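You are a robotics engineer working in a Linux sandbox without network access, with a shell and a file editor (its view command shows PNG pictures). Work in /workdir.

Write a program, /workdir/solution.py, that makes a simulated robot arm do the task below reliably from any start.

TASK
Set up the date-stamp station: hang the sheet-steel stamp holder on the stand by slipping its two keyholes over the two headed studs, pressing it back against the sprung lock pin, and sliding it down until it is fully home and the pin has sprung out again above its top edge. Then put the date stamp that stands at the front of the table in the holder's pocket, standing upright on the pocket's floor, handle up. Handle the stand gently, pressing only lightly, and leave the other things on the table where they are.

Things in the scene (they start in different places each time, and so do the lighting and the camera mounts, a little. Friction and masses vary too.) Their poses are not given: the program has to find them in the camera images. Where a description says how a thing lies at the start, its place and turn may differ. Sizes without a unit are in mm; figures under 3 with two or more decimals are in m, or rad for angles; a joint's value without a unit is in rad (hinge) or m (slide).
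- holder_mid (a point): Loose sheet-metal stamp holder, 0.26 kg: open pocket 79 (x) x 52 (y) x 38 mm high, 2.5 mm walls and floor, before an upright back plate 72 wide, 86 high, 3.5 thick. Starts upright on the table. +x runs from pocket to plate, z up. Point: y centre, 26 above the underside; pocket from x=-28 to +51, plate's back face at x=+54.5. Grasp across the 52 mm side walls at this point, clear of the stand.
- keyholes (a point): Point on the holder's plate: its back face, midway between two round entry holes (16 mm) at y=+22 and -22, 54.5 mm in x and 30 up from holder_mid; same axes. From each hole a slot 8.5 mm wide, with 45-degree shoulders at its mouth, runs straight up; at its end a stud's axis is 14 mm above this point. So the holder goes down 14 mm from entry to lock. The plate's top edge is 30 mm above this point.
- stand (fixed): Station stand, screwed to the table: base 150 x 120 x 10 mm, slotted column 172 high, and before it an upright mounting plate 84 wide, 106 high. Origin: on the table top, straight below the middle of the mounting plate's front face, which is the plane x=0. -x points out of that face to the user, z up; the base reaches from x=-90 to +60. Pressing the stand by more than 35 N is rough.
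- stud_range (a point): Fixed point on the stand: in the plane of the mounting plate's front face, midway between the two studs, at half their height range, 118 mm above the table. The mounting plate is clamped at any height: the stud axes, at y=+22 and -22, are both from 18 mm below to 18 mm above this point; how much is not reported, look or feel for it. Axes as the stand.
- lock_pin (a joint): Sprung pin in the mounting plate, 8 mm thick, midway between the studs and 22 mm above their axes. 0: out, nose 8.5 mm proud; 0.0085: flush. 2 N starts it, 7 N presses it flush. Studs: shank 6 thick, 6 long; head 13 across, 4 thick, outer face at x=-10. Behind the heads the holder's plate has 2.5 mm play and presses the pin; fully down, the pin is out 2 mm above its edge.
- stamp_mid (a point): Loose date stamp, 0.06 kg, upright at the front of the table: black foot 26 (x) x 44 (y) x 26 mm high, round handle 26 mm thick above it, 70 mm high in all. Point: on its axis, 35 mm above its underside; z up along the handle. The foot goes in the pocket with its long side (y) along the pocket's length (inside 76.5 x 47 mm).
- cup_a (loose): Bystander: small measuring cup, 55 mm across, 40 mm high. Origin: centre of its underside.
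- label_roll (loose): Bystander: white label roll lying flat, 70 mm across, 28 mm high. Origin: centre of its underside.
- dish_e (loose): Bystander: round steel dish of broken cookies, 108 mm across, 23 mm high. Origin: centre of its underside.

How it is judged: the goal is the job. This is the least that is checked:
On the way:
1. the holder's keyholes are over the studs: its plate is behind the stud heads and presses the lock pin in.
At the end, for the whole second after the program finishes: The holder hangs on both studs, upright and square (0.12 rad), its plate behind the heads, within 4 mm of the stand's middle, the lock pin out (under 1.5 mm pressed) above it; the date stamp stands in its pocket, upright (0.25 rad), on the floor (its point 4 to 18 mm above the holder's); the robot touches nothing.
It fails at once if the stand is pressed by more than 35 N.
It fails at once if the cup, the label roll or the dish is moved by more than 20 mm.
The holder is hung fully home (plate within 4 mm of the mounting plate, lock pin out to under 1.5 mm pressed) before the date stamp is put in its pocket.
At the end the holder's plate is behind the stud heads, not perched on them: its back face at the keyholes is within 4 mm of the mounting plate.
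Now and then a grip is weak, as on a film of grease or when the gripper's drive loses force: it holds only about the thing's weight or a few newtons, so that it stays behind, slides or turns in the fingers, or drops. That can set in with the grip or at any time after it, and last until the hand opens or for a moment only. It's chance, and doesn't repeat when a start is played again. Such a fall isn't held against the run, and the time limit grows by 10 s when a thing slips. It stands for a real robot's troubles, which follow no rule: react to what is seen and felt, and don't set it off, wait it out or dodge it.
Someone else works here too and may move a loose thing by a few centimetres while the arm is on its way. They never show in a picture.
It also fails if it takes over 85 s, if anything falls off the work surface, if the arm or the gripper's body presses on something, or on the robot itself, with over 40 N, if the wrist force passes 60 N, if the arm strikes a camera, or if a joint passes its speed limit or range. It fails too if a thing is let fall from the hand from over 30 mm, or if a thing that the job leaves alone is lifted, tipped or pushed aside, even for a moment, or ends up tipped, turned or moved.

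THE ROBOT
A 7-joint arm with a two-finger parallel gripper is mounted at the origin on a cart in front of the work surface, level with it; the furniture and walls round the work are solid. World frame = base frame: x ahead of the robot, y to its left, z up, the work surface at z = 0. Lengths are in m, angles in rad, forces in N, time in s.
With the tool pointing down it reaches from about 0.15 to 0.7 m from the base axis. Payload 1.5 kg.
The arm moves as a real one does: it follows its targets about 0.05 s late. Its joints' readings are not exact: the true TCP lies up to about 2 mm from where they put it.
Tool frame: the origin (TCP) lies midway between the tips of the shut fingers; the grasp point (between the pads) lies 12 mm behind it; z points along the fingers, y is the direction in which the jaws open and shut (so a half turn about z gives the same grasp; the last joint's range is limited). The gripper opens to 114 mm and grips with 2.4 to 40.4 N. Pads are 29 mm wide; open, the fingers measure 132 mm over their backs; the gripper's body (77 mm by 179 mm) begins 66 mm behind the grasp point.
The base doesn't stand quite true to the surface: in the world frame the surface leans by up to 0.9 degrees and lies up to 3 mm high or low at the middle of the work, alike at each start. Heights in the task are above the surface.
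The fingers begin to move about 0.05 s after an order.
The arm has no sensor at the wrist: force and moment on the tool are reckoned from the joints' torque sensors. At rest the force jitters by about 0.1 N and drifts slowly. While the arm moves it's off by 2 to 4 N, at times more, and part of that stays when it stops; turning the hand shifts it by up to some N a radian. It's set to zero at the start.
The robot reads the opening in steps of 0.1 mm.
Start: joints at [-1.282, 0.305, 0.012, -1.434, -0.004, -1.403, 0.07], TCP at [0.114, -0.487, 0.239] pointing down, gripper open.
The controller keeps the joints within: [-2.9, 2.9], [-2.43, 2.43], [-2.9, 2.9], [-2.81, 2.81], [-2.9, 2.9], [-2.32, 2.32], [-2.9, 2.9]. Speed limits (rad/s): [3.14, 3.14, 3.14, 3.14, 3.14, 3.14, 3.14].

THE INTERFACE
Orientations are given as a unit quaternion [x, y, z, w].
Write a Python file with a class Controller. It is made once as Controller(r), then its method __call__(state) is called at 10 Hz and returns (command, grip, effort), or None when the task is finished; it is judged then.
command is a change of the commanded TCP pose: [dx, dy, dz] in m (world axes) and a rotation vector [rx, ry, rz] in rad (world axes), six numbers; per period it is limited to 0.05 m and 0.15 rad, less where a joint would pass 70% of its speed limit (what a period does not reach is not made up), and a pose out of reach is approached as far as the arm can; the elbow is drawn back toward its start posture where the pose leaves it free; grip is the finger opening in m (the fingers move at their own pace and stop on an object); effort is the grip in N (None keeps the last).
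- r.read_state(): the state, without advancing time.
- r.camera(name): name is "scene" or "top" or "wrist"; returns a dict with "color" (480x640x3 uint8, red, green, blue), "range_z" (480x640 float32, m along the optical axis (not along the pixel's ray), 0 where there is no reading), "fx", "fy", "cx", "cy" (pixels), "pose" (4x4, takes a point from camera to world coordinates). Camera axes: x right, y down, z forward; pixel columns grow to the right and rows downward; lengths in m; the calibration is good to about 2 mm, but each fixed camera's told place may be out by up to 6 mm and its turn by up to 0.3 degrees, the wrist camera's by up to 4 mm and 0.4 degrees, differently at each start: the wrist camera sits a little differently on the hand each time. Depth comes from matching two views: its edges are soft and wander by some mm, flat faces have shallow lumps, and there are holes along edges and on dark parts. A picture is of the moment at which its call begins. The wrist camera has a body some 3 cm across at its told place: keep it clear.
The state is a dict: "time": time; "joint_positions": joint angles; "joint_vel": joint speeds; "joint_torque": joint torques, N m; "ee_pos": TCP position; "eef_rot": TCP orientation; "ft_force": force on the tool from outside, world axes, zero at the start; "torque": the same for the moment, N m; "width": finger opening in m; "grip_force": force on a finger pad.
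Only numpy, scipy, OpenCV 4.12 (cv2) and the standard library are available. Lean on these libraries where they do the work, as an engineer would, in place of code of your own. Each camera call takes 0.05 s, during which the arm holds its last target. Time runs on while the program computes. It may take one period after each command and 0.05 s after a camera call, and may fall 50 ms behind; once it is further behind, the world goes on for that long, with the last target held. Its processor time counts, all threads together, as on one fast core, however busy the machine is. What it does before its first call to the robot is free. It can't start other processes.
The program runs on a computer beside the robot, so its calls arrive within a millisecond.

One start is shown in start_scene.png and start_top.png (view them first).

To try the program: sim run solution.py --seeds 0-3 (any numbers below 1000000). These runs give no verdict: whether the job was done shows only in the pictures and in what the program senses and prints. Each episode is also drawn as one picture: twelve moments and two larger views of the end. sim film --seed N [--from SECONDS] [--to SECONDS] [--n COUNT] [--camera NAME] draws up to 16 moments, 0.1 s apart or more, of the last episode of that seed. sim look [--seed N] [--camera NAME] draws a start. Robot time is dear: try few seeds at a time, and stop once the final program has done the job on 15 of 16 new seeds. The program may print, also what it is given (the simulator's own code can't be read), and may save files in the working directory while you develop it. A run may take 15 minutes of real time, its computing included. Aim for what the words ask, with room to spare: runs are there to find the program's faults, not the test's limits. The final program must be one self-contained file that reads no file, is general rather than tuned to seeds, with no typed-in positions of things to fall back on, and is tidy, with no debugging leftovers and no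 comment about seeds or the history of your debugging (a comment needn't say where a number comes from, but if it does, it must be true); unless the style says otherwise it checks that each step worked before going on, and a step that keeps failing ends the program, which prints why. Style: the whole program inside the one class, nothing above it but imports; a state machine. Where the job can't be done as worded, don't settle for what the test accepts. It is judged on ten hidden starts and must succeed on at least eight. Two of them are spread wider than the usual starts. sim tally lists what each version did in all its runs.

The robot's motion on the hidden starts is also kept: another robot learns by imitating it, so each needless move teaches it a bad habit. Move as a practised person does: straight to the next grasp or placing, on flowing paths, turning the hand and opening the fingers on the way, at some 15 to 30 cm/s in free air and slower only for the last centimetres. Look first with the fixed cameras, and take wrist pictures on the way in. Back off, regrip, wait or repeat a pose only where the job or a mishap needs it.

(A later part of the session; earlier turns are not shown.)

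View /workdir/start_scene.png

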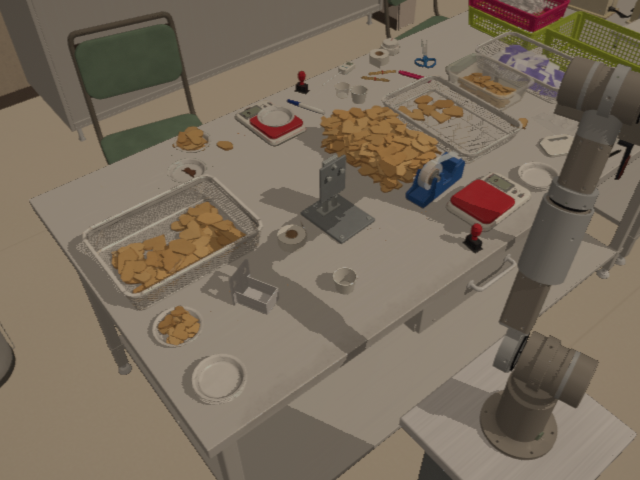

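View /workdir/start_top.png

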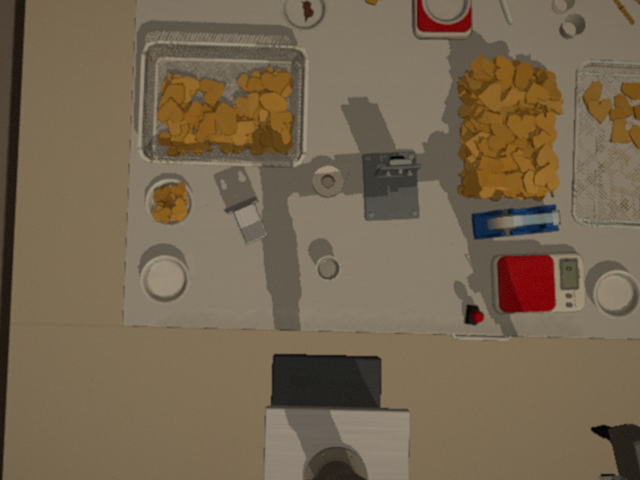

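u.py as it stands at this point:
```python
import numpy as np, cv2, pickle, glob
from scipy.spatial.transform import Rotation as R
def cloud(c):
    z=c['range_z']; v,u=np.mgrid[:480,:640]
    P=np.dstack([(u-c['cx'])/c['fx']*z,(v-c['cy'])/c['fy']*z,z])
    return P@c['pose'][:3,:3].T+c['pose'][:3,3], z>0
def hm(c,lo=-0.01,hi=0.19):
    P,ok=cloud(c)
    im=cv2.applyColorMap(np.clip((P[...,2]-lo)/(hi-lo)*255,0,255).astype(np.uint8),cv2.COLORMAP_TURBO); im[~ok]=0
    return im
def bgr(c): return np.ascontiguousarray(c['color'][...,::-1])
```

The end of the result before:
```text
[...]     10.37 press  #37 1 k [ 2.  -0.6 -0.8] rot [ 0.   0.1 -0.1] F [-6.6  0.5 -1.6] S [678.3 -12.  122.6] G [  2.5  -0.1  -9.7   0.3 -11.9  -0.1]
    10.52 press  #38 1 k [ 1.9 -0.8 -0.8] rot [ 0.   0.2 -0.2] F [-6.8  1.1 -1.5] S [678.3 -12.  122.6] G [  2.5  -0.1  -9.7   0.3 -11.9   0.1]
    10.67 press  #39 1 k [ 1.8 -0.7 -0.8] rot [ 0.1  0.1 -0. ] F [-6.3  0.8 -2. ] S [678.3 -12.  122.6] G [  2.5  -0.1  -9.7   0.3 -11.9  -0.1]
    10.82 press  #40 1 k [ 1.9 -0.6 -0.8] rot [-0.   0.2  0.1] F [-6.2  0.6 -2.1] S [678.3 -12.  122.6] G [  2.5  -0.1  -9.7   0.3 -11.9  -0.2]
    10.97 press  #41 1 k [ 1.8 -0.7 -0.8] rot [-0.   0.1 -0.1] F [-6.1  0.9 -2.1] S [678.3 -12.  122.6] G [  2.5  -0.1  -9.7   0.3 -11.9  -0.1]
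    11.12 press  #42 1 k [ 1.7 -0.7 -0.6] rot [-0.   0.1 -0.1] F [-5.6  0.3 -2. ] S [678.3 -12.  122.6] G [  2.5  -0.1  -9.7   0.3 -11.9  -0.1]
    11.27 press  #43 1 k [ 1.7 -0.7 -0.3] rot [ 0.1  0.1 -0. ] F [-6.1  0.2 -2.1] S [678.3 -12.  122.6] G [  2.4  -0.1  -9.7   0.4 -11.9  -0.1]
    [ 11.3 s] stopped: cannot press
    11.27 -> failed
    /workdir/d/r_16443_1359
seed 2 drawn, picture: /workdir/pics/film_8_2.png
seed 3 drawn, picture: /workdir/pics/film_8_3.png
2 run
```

```bash
cd /workdir; cat > v.py <<'E'
from u import *
import sys,solution
np.set_printoptions(precision=2,suppress=True,linewidth=220)
def load(n):
    n=glob.glob(f'd/r_*{n}')[0];log,notes=pickle.load(open(n+'/log','rb'));return n,log,notes
def pic(n,i): return pickle.load(open(f'{n}/{i}','rb'))
class F:
    def read_state(s):return s.p[2]
    def camera(s,n):return s.p[3]
def ctl(n):
    f=F();c=solution.Controller(f);f.p=pic(n,0);c.fit_table(c.look('top',1)['points']);f.p=pic(n,1);c.centre_camera(c.look());return c,f
def trace(log,states,S=np.eye(4)):
    cmd=np.array([0.114,-0.487,0.239])
    for name,st,o,T,cpu in log:
        if o is None:break
        if name in states: print(f"{st['time']:.2f} {name:8}",'cmd-meas',(cmd-st['ee_pos'])@S[:3,:3]*1000,'step',o[0][:3]@S[:3,:3]*1000,'meas',(st['ee_pos']-S[:3,3])@S[:3,:3]*1000,st['joint_positions'],st['ft_force']@S[:3,:3],f"{st['width']*1000:.1f} {st['grip_force']:.0f} {cpu:.3f}")
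        cmd=cmd+o[0][:3]
E
python3 -c "
from v import *
n,log,notes=load('1360');trace(log,['grasp holder','carry holder','align','press'],notes[5][2])
c,f=ctl(n);rows=[];ims=[]
for k in(0,2,6,15):
    i,H,S=notes[k];f.p=pic(n,i);v=c.look('wrist',1);im=np.zeros((500,1900,3),np.uint8);ims.append(bgr(v))
    L=c.local(S,v['points'])*1000;L=L[(abs(L[:,1])<50)&(L[:,0]>-35)&(L[:,0]<30)&(L[:,2]>-25)&(L[:,2]<42)]
    for(a,b,off,o2) in((1,2,400,320),(0,2,1000,320),(1,0,1550,200)):
        im[(o2-L[:,b]*7).astype(int).clip(0,499),(off+L[:,a]*7).astype(int).clip(0,1899)]=255
        M=c.stand_model[::2,:3]*1000;M=M[(M[:,0]<0)|(b!=2)&(abs(M[:,1])>41)|(a==0)];im[(o2-M[:,b]*7).astype(int).clip(0,499),(off+M[:,a]*7).astype(int).clip(0,1899)]=(0,0,255)
    rows.append(im)
    top=(L[:,0]>2)&(L[:,0]<5)&(abs(L[:,1])<36)&(L[:,2]>25);hd=(L[:,0]>-9)&(L[:,0]<-7)&(abs(abs(L[:,1])-22)<1.5)&(L[:,2]<12)&(L[:,2]>0)
    pin=(L[:,0]>-4)&(L[:,0]<-2)&(abs(L[:,1])<1.5)&(L[:,2]>20)&(L[:,2]<29)
    Lh=c.local(H,v['points'])*1000;ht=(abs(Lh[:,0]-52.75)<.8)&(abs(Lh[:,1])<25)&(Lh[:,2]>55);fl=(abs(Lh[:,0]-30)<10)&(abs(Lh[:,1])<15)
    print(k,np.median(L[top,2]),np.median(L[hd,2]),np.median(L[pin,2]),'holder',np.median(Lh[ht,2]),np.median(Lh[fl,2]))
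cv2.imwrite('m.png',np.vstack(rows));cv2.imwrite('m2.png',np.vstack([np.hstack(ims[:2]),np.hstack(ims[2:])]))
" 2>/dev/null
```

View /workdir/m.png

View /workdir/m2.png

```text
0.00 grasp holder cmd-meas [-1.55 -1.93  2.48] step [ 4.63  7.71 -1.39] meas [-441.81 -588.45   93.3 ] [-1.28  0.3   0.01 -1.44  0.   -1.4   0.07] [0. 0. 0.] 114.2 0 1.385
0.97 grasp holder cmd-meas [2.86 3.42 1.16] step [ 9.26 15.42 -2.77] meas [-441.59 -586.09   93.23] [-1.28  0.3   0.02 -1.45  0.   -1.39  0.05] [ 0.03 -1.53  0.59] 111.8 0 0.000
1.07 grasp holder cmd-meas [ 7.39  8.69 -0.04] step [13.89 23.13 -4.16] meas [-436.86 -575.94   91.66] [-1.27  0.27  0.02 -1.49  0.   -1.37  0.01] [-1.93 -2.6   0.39] 102.0 0 0.000
1.17 grasp holder cmd-meas [ 9.94 12.01 -0.94] step [14.24 23.73 -4.26] meas [-425.53 -556.12   88.4 ] [-1.25  0.23  0.04 -1.54  0.01 -1.33 -0.04] [-0.92 -1.92  0.43] 90.9 0 0.001
1.27 grasp holder cmd-meas [ 8.2  9.4 -1.2] step [14.24 23.73 -4.26] meas [-409.54 -529.78   84.4 ] [-1.21  0.2   0.06 -1.6   0.01 -1.3  -0.06] [-1.05  0.76 -1.53] 84.9 0 0.000
1.37 grasp holder cmd-meas [ 5.62  7.97 -1.39] step [14.24 23.73 -4.26] meas [-392.72 -504.63   80.32] [-1.17  0.16  0.08 -1.66  0.02 -1.27 -0.09] [ 0.73 -0.17 -0.39] 84.2 0 0.000
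1.47 grasp holder cmd-meas [ 6.28  8.3  -1.47] step [14.24 23.73 -4.26] meas [-379.14 -481.23   76.14] [-1.14  0.13  0.09 -1.71  0.02 -1.24 -0.11] [ 0.24 -1.01 -1.17] 84.0 0 0.000
1.57 grasp holder cmd-meas [ 7.5   9.23 -1.47] step [14.24 23.73 -4.26] meas [-366.11 -458.43   71.88] [-1.1   0.1   0.11 -1.76  0.03 -1.21 -0.12] [-0.72 -1.02  0.73] 84.0 0 0.000
1.67 grasp holder cmd-meas [ 8.78 10.2  -1.47] step [14.24 23.73 -4.26] meas [-353.15 -435.67   67.61] [-1.06  0.08  0.13 -1.8   0.03 -1.18 -0.14] [-1.41 -1.2   0.02] 84.0 0 0.000
1.77 grasp holder cmd-meas [ 9.67 11.1  -1.47] step [14.24 23.73 -4.26] meas [-339.8  -412.85   63.35] [-1.02  0.06  0.14 -1.83  0.04 -1.15 -0.14] [-0.64 -0.85 -1.41] 84.0 0 0.000
1.87 grasp holder cmd-meas [ 9.37 11.05 -1.48] step [14.24 23.73 -4.26] meas [-325.26 -389.07   59.09] [-0.97  0.04  0.16 -1.86  0.04 -1.12 -0.14] [ 0.17 -1.69 -0.47] 84.0 0 0.000
1.97 grasp holder cmd-meas [ 9.4  11.29 -1.47] step [14.24 23.73 -4.26] meas [-311.05 -365.59   54.82] [-0.92  0.03  0.19 -1.89  0.04 -1.1  -0.14] [ 0.04 -0.24  1.22] 84.0 0 0.000
2.07 grasp holder cmd-meas [ 9.24 11.19 -1.44] step [14.24 23.73 -4.26] meas [-296.64 -341.75   50.53] [-0.88  0.02  0.21 -1.91  0.04 -1.07 -0.13] [ 0.47 -0.76 -0.29] 84.0 0 0.000
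2.17 grasp holder cmd-meas [ 9.23 11.35 -1.43] step [14.24 23.73 -4.26] meas [-282.39 -318.19   46.25] [-0.83  0.02  0.23 -1.93  0.04 -1.04 -0.11] [ 0.31 -1.99 -0.16] 84.0 0 0.000
2.27 grasp holder cmd-meas [ 9.38 11.64 -2.24] step [14.24 23.73 -4.26] meas [-268.29 -294.75   42.79] [-0.78  0.02  0.25 -1.94  0.03 -1.02 -0.09] [ 0.25  0.07 -0.23] 84.0 0 0.000
2.37 grasp holder cmd-meas [ 9.15 11.88 -3.36] step [14.24 23.73 -4.26] meas [-253.82 -271.27   39.65] [-0.73  0.02  0.27 -1.95  0.02 -0.99 -0.07] [ 0.01  0.52 -0.34] 84.0 0 0.001
2.47 grasp holder cmd-meas [ 9.15 12.19 -3.63] step [14.24 23.73 -4.26] meas [-239.58 -247.85   35.66] [-0.68  0.04  0.29 -1.96  0.01 -0.97 -0.04] [ 0.24 -0.02 -0.56] 84.0 0 0.000
2.57 grasp holder cmd-meas [ 9.71 12.49 -3.17] step [14.24 23.73 -4.26] meas [-225.9  -224.42   30.93] [-0.63  0.05  0.31 -1.96 -0.01 -0.95 -0.  ] [-0.53 -0.56 -0.11] 84.0 0 0.000
2.67 grasp holder cmd-meas [11.91 12.61 -1.39] step [14.24 23.73 -4.26] meas [-213.86 -200.81   24.89] [-0.58  0.07  0.33 -1.95 -0.03 -0.93  0.04] [-1.91 -0.41 -0.45] 84.0 0 0.000
2.77 grasp holder cmd-meas [12.08 13.24 -1.17] step [10.59 15.99 -7.36] meas [-199.78 -177.72   20.4 ] [-0.53  0.1   0.35 -1.94 -0.06 -0.91  0.09] [-0.24 -0.77 -0.21] 84.0 0 0.047
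2.92 grasp holder cmd-meas [ 8.95  8.86 -3.4 ] step [  7.     8.3  -10.64] meas [-186.06 -157.35   15.28] [-0.48  0.13  0.36 -1.93 -0.09 -0.9   0.14] [ 1.13  0.1  -0.08] 84.0 0 0.000
3.02 grasp holder cmd-meas [ 6.98  4.52 -4.9 ] step [  3.66   1.22 -13.46] meas [-177.09 -144.71    6.13] [-0.45  0.16  0.36 -1.92 -0.11 -0.88  0.19] [-0.27 -2.58  2.05] 84.0 0 0.000
3.12 grasp holder cmd-meas [ 2.09 -4.36 -7.9 ] step [  3.66   1.22 -13.46] meas [-168.55 -134.61   -4.33] [-0.42  0.19  0.35 -1.92 -0.13 -0.85  0.21] [0.8  2.17 0.64] 84.0 0 0.000
3.22 grasp holder cmd-meas [ 2.23  0.9  -8.24] step [  3.62   1.2  -13.32] meas [-165.03 -138.67  -17.45] [-0.4   0.21  0.33 -1.93 -0.15 -0.82  0.21] [ 0.09 -1.    0.19] 84.0 0 0.000
3.32 grasp holder cmd-meas [ 2.05  3.31 -8.11] step [  0.25  -0.04 -14.  ] meas [-161.23 -139.86  -30.9 ] [-0.38  0.24  0.31 -1.94 -0.16 -0.79  0.23] [0.08 0.06 0.81] 84.0 0 0.031
3.47 grasp holder cmd-meas [-1.55 -0.32 -8.83] step [  0.25  -0.04 -14.  ] meas [-157.38 -136.27  -44.18] [-0.36  0.26  0.29 -1.95 -0.17 -0.75  0.23] [ 0.35 -0.72  2.3 ] 84.0 0 0.000
3.57 grasp holder cmd-meas [-0.43 -2.2  -8.07] step [  0.27   0.1  -14.  ] meas [-158.25 -134.43  -58.93] [-0.35  0.29  0.28 -1.97 -0.17 -0.71  0.23] [-0.56  1.08  0.61] 84.0 0 0.031
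3.72 grasp holder cmd-meas [-1.97 -0.32 -8.49] step [  0.27   0.1  -14.  ] meas [-156.44 -136.21  -72.52] [-0.33  0.31  0.26 -1.98 -0.18 -0.67  0.24] [-0.1  -0.57 -0.1 ] 81.5 0 0.000
3.82 grasp holder cmd-meas [-0.49  2.   -7.65] step [  0.27   0.1  -14.  ] meas [-157.65 -138.44  -87.35] [-0.32  0.33  0.24 -2.   -0.19 -0.63  0.24] [-1.29  0.75  0.36] 72.6 0 0.000
3.92 grasp holder cmd-meas [-0.52  2.59 -7.51] step [ 0.17  0.06 -8.67] meas [-157.35 -138.92 -101.49] [-0.31  0.36  0.22 -2.01 -0.19 -0.59  0.25] [-0.31 -0.14  1.47] 70.3 0 0.000
4.02 grasp holder cmd-meas [-0.14  1.21 -4.49] step [ 0.02  0.01 -1.03] meas [-157.55 -137.49 -113.18] [-0.29  0.38  0.2  -2.02 -0.2  -0.56  0.26] [-0.52 -1.25 -0.84] 70.1 0 0.000
4.12 grasp holder cmd-meas [-0.18 -0.91 -0.4 ] step [0. 0. 0.] meas [-157.49 -135.36 -118.29] [-0.28  0.39  0.19 -2.02 -0.2  -0.55  0.26] [-0.72 -0.37  1.48] 70.0 0 0.000
4.22 grasp holder cmd-meas [ 0.5  -2.29  0.48] step [0. 0. 0.] meas [-158.17 -133.98 -119.17] [-0.27  0.39  0.18 -2.02 -0.19 -0.55  0.25] [-1.49  0.67  0.87] 67.5 0 0.000
4.32 grasp holder cmd-meas [ 1.44 -1.88  1.07] step [0. 0. 0.] meas [-159.12 -134.39 -119.76] [-0.26  0.4   0.17 -2.02 -0.18 -0.55  0.24] [0.66 0.48 0.23] 57.7 0 0.000
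4.42 carry holder cmd-meas [ 1.68 -1.26  1.32] step [-0.17 -0.05  9.1 ] meas [-159.35 -135.   -120.02] [-0.25  0.4   0.16 -2.02 -0.18 -0.55  0.24] [1.72 1.5  1.46] 51.8 40 0.031
4.57 carry holder cmd-meas [ 3.01 -0.75  8.69] step [-0.26 -0.08 14.  ] meas [-160.86 -135.56 -118.29] [-0.25  0.39  0.16 -2.01 -0.17 -0.56  0.23] [ 0.22  1.59 -3.19] 51.8 40 0.000
4.67 carry holder cmd-meas [ 2.8   0.62 11.7 ] step [-0.42 -0.12 23.1 ] meas [-160.9  -137.01 -107.3 ] [-0.25  0.38  0.15 -2.   -0.15 -0.59  0.21] [-0.68  0.71 -3.32] 51.8 40 0.027
4.82 carry holder cmd-meas [ 3.98  1.55 16.31] step [-0.42 -0.12 22.92] meas [-162.51 -138.06  -88.81] [-0.25  0.34  0.15 -1.98 -0.13 -0.65  0.2 ] [-2.18  1.45 -3.73] 51.8 40 0.000
4.92 carry holder cmd-meas [ 1.15  1.56 14.79] step [ 2.66  6.49 17.48] meas [-160.1  -138.19  -64.37] [-0.25  0.31  0.15 -1.95 -0.12 -0.7   0.18] [ 0.49 -0.26 -2.68] 51.8 40 0.000
5.02 carry holder cmd-meas [ 2.18  6.5  11.19] step [ 5.5  12.57 11.33] meas [-158.47 -136.64  -43.29] [-0.25  0.28  0.15 -1.92 -0.1  -0.76  0.16] [-0.09  1.26 -3.  ] 51.8 40 0.000
5.12 carry holder cmd-meas [ 3.87 13.28  8.14] step [ 8.07 18.01  4.51] meas [-154.66 -130.85  -28.91] [-0.24  0.27  0.15 -1.89 -0.1  -0.8   0.17] [-1.29 -1.19 -3.76] 51.8 40 0.000
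5.22 carry holder cmd-meas [ 4.83 14.87  3.42] step [10.29 22.65 -3.  ] meas [-147.54 -114.43  -19.68] [-0.21  0.27  0.15 -1.86 -0.1  -0.82  0.19] [-0.7  -1.9  -2.09] 51.8 40 0.000
5.32 carry holder cmd-meas [ 4.44 16.86 -1.98] step [11.22 24.55 -7.44] meas [-136.87  -93.76  -17.29] [-0.17  0.29  0.16 -1.83 -0.11 -0.83  0.24] [ 0.07 -0.75 -2.43] 51.8 40 0.000
5.42 carry holder cmd-meas [ 5.48 17.3  -3.93] step [10.25 22.44 -6.8 ] meas [-126.69  -69.65  -22.77] [-0.12  0.32  0.16 -1.8  -0.13 -0.83  0.29] [-0.97  0.7  -2.19] 51.8 40 0.000
5.52 carry holder cmd-meas [ 5.64 13.64 -2.93] step [ 7.45 16.3  -4.94] meas [-116.61  -43.55  -30.56] [-0.08  0.36  0.17 -1.77 -0.15 -0.83  0.34] [-1.24  0.99 -2.29] 51.8 40 0.000
5.62 carry holder cmd-meas [ 5.01  5.13 -1.83] step [ 8.82  7.74 -2.19] meas [-108.53  -18.74  -36.6 ] [-0.04  0.39  0.17 -1.74 -0.16 -0.82  0.37] [-1.19  2.33 -2.06] 51.8 40 0.027
5.77 carry holder cmd-meas [ 5.62  3.82 -0.41] step [ 9.99 -0.26  0.36] meas [-100.31   -9.69  -40.21] [-0.01  0.42  0.16 -1.72 -0.17 -0.83  0.4 ] [-0.53 -1.28 -2.5 ] 51.8 40 0.000
5.87 carry holder cmd-meas [4.44 0.57 0.44] step [ 8.9  -0.23  0.32] meas [-89.14  -6.7  -40.7 ] [-0.01  0.44  0.16 -1.68 -0.17 -0.84  0.39] [-0.58 -1.32 -2.19] 51.8 40 0.000
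5.97 align    cmd-meas [ 4.15 -1.99  0.3 ] step [ 4.    2.64 -0.7 ] meas [-79.95  -4.37 -40.24] [-0.01  0.46  0.16 -1.65 -0.17 -0.85  0.38] [-1.01  1.22 -2.1 ] 51.8 40 0.052
6.12 align    cmd-meas [1.7  3.64 0.14] step [2.11 0.96 0.13] meas [-73.5   -7.37 -40.78] [-0.    0.47  0.15 -1.63 -0.17 -0.86  0.4 ] [-1.75  0.06 -2.03] 51.8 40 0.049
6.27 align    cmd-meas [0.67 2.91 0.75] step [1.05 1.15 0.47] meas [-70.35  -5.67 -41.26] [ 0.01  0.48  0.13 -1.61 -0.18 -0.87  0.42] [-0.42 -1.57 -3.96] 51.8 40 0.070
6.42 align    cmd-meas [ 0.93 -2.24  0.81] step [0.5  0.32 0.2 ] meas [-69.57   0.63 -40.85] [ 0.03  0.49  0.13 -1.6  -0.18 -0.88  0.43] [-1.57  2.52 -3.19] 51.8 40 0.080
6.57 align    cmd-meas [ 0.24 -1.07  0.49] step [0.2  0.07 0.06] meas [-68.37  -0.23 -40.32] [ 0.03  0.49  0.12 -1.59 -0.17 -0.88  0.43] [-1.07 -0.28 -3.12] 51.8 40 0.113
6.72 align    cmd-meas [-0.19 -0.09  0.46] step [ 0.06  0.19 -0.02] meas [-67.74  -1.13 -40.24] [ 0.03  0.5   0.12 -1.59 -0.17 -0.88  0.43] [-0.06  0.46 -3.99] 51.8 40 0.059
6.87 align    cmd-meas [-0.34  0.13  0.45] step [-0.05  0.09  0.01] meas [-67.53  -1.17 -40.25] [ 0.03  0.5   0.11 -1.59 -0.16 -0.89  0.43] [ 0.48  0.86 -2.67] 51.8 40 0.041
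7.02 press    cmd-meas [-0.36 -0.1   0.48] step [3.   0.04 0.02] meas [-67.57  -0.84 -40.27] [ 0.04  0.5   0.11 -1.59 -0.16 -0.89  0.42] [ 0.    0.11 -2.2 ] 51.8 40 0.041
7.17 press    cmd-meas [ 1.37 -0.41  0.54] step [ 3.    0.01 -0.  ] meas [-66.29  -0.49 -40.32] [ 0.04  0.5   0.1  -1.58 -0.16 -0.89  0.42] [-1.26 -0.17 -1.94] 51.8 40 0.055
7.32 press    cmd-meas [ 2.07 -0.87  0.71] step [ 3.   -0.05  0.03] meas [-63.99  -0.02 -40.49] [ 0.04  0.51  0.1  -1.57 -0.15 -0.9   0.42] [-3.61  0.03 -2.29] 51.8 40 0.048
7.47 press    cmd-meas [ 3.08 -0.92  1.41] step [ 1.93 -0.13  0.06] meas [-62.01  -0.02 -41.16] [ 0.04  0.52  0.1  -1.56 -0.15 -0.9   0.42] [-5.05  0.98 -2.92] 51.8 40 0.084
7.62 press    cmd-meas [ 2.58 -0.9   1.45] step [ 0.61 -0.07  0.07] meas [-59.57  -0.18 -41.14] [ 0.04  0.52  0.1  -1.55 -0.15 -0.91  0.41] [-5.75 -0.62 -1.7 ] 51.8 40 0.114
7.77 press    cmd-meas [ 1.92 -0.77  1.5 ] step [0.27 0.   0.07] meas [-58.31  -0.37 -41.12] [ 0.04  0.52  0.09 -1.54 -0.15 -0.91  0.4 ] [-6.26  0.25 -2.89] 51.8 40 0.063
7.92 press    cmd-meas [ 1.89 -0.76  1.52] step [ 0.15 -0.03  0.09] meas [-58.01  -0.38 -41.08] [ 0.04  0.53  0.09 -1.54 -0.14 -0.91  0.4 ] [-5.98  0.27 -3.14] 51.8 40 0.069
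8.07 press    cmd-meas [ 1.92 -0.8   1.58] step [0.12 0.   0.07] meas [-57.89  -0.37 -41.04] [ 0.05  0.53  0.09 -1.54 -0.14 -0.91  0.4 ] [-6.24  0.78 -1.96] 51.8 40 0.112
8.22 press    cmd-meas [ 1.98 -0.85  1.62] step [ 0.13 -0.01  0.06] meas [-57.84  -0.31 -41.01] [ 0.05  0.53  0.08 -1.54 -0.14 -0.91  0.4 ] [-6.48  0.61 -2.05] 51.8 40 0.109
8.37 press    cmd-meas [ 2.09 -0.92  1.67] step [ 0.07 -0.02  0.06] meas [-57.81  -0.26 -41.01] [ 0.05  0.53  0.08 -1.54 -0.14 -0.91  0.4 ] [-6.89  0.45 -2.02] 51.8 40 0.080
8.52 press    cmd-meas [ 2.09 -0.95  1.73] step [ 0.09 -0.05  0.07] meas [-57.74  -0.24 -41.  ] [ 0.05  0.53  0.07 -1.54 -0.13 -0.91  0.4 ] [-6.11  0.12 -2.21] 51.8 40 0.037
8.67 press    cmd-meas [ 2.22 -0.95  1.8 ] step [ 0.14 -0.03  0.06] meas [-57.78  -0.29 -41.  ] [ 0.06  0.53  0.07 -1.54 -0.13 -0.91  0.39] [-6.21 -0.35 -2.15] 51.8 40 0.046
8.82 press    cmd-meas [ 2.46 -0.92  1.84] step [ 0.16 -0.    0.07] meas [-57.89  -0.35 -40.98] [ 0.06  0.53  0.07 -1.53 -0.13 -0.91  0.39] [-5.57 -0.78 -2.49] 51.8 40 0.041
8.97 press    cmd-meas [ 2.71 -0.89  1.89] step [ 0.12 -0.03  0.03] meas [-57.98  -0.38 -40.97] [ 0.06  0.53  0.07 -1.53 -0.13 -0.91  0.39] [-5.33  0.24 -2.49] 51.8 40 0.039
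9.12 press    cmd-meas [ 2.8  -0.96  1.92] step [ 0.11 -0.05  0.06] meas [-57.96  -0.34 -40.97] [ 0.06  0.53  0.06 -1.53 -0.13 -0.91  0.39] [-5.62  0.63 -1.96] 51.8 40 0.038
9.27 press    cmd-meas [ 2.86 -1.03  1.99] step [0.14 0.05 0.06] meas [-57.9   -0.32 -40.98] [ 0.06  0.53  0.06 -1.53 -0.12 -0.91  0.39] [-5.48 -0.1  -2.59] 51.8 40 0.040
9.42 press    cmd-meas [ 2.96 -1.04  2.05] step [ 0.09 -0.01  0.07] meas [-57.86  -0.26 -40.98] [ 0.07  0.53  0.06 -1.53 -0.12 -0.91  0.39] [-5.91 -0.38 -2.48] 51.8 40 0.042
9.57 press    cmd-meas [ 3.01 -1.07  2.12] step [ 0.13 -0.03  0.07] meas [-57.82  -0.23 -40.98] [ 0.07  0.53  0.06 -1.53 -0.12 -0.91  0.38] [-6.53 -0.88 -1.97] 51.8 40 0.035
9.72 press    cmd-meas [ 3.09 -1.1   2.18] step [ 0.11 -0.06  0.05] meas [-57.78  -0.24 -40.97] [ 0.07  0.53  0.05 -1.53 -0.12 -0.91  0.38] [-6.23 -0.25 -1.59] 51.8 40 0.037
9.87 press    cmd-meas [ 3.16 -1.17  2.23] step [ 0.09 -0.02  0.05] meas [-57.73  -0.23 -40.98] [ 0.07  0.53  0.05 -1.53 -0.12 -0.91  0.38] [-6.46 -0.03 -2.02] 51.8 40 0.038
10.02 press    cmd-meas [ 3.21 -1.21  2.29] step [ 0.1  -0.01  0.07] meas [-57.7   -0.21 -40.99] [ 0.07  0.53  0.05 -1.53 -0.11 -0.91  0.38] [-6.74 -0.23 -2.4 ] 51.8 40 0.036
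10.17 press    cmd-meas [ 3.28 -1.24  2.36] step [ 0.12 -0.06  0.08] meas [-57.68  -0.19 -40.99] [ 0.07  0.53  0.05 -1.53 -0.11 -0.91  0.38] [-6.44 -0.08 -3.01] 51.8 40 0.039
10.32 press    cmd-meas [ 3.38 -1.29  2.45] step [ 0.08 -0.01  0.07] meas [-57.66  -0.21 -40.99] [ 0.08  0.53  0.04 -1.53 -0.11 -0.91  0.38] [-6.19 -0.07 -3.34] 51.8 40 0.039
10.47 press    cmd-meas [ 3.37 -1.28  2.52] step [ 0.08 -0.03  0.04] meas [-57.57  -0.23 -40.99] [ 0.08  0.53  0.04 -1.53 -0.11 -0.91  0.38] [-6.54 -0.24 -3.82] 51.8 40 0.039
10.62 press    cmd-meas [ 3.42 -1.31  2.57] step [0.06 0.   0.07] meas [-57.54  -0.24 -41.  ] [ 0.08  0.53  0.04 -1.53 -0.11 -0.91  0.38] [-6.59 -0.18 -3.66] 51.8 40 0.066
10.77 press    cmd-meas [ 3.51 -1.36  2.62] step [ 0.08 -0.01  0.04] meas [-57.56  -0.19 -40.98] [ 0.08  0.53  0.04 -1.53 -0.11 -0.91  0.38] [-5.99  0.19 -3.44] 51.8 40 0.039
10.92 press    cmd-meas [ 3.61 -1.39  2.65] step [ 0.08 -0.07  0.07] meas [-57.58  -0.16 -40.98] [ 0.08  0.53  0.04 -1.53 -0.11 -0.91  0.38] [-5.77 -0.4  -3.74] 51.8 40 0.040
11.07 press    cmd-meas [ 3.66 -1.47  2.73] step [ 0.11 -0.02  0.03] meas [-57.55  -0.15 -40.98] [ 0.08  0.53  0.03 -1.53 -0.11 -0.91  0.38] [-5.55 -0.53 -3.94] 51.8 40 0.039
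11.22 press    cmd-meas [ 3.74 -1.46  2.76] step [ 0.06 -0.07  0.07] meas [-57.52  -0.18 -40.98] [ 0.08  0.53  0.03 -1.53 -0.1  -0.91  0.37] [-5.66 -0.25 -3.23] 51.8 40 0.037
11.37 press    cmd-meas [ 3.78 -1.48  2.84] step [ 0.1  -0.02  0.08] meas [-57.5   -0.23 -40.99] [ 0.08  0.53  0.03 -1.53 -0.1  -0.91  0.37] [-5.95 -0.42 -3.09] 51.8 40 0.037
0 nan 6.563917993912214 26.130150389757407 holder 60.17925552835218 -23.491111717118187
2 32.24965936342702 5.524361260756776 25.177300001565264 holder 60.17035107566701 -23.528509567672415
6 32.20756630534197 nan 24.953681705933086 holder 60.17251221906745 -23.483195043863255
15 32.19015891511974 5.439761807319002 28.981960767461246 holder 60.17189829793209 -23.485360900887436
```

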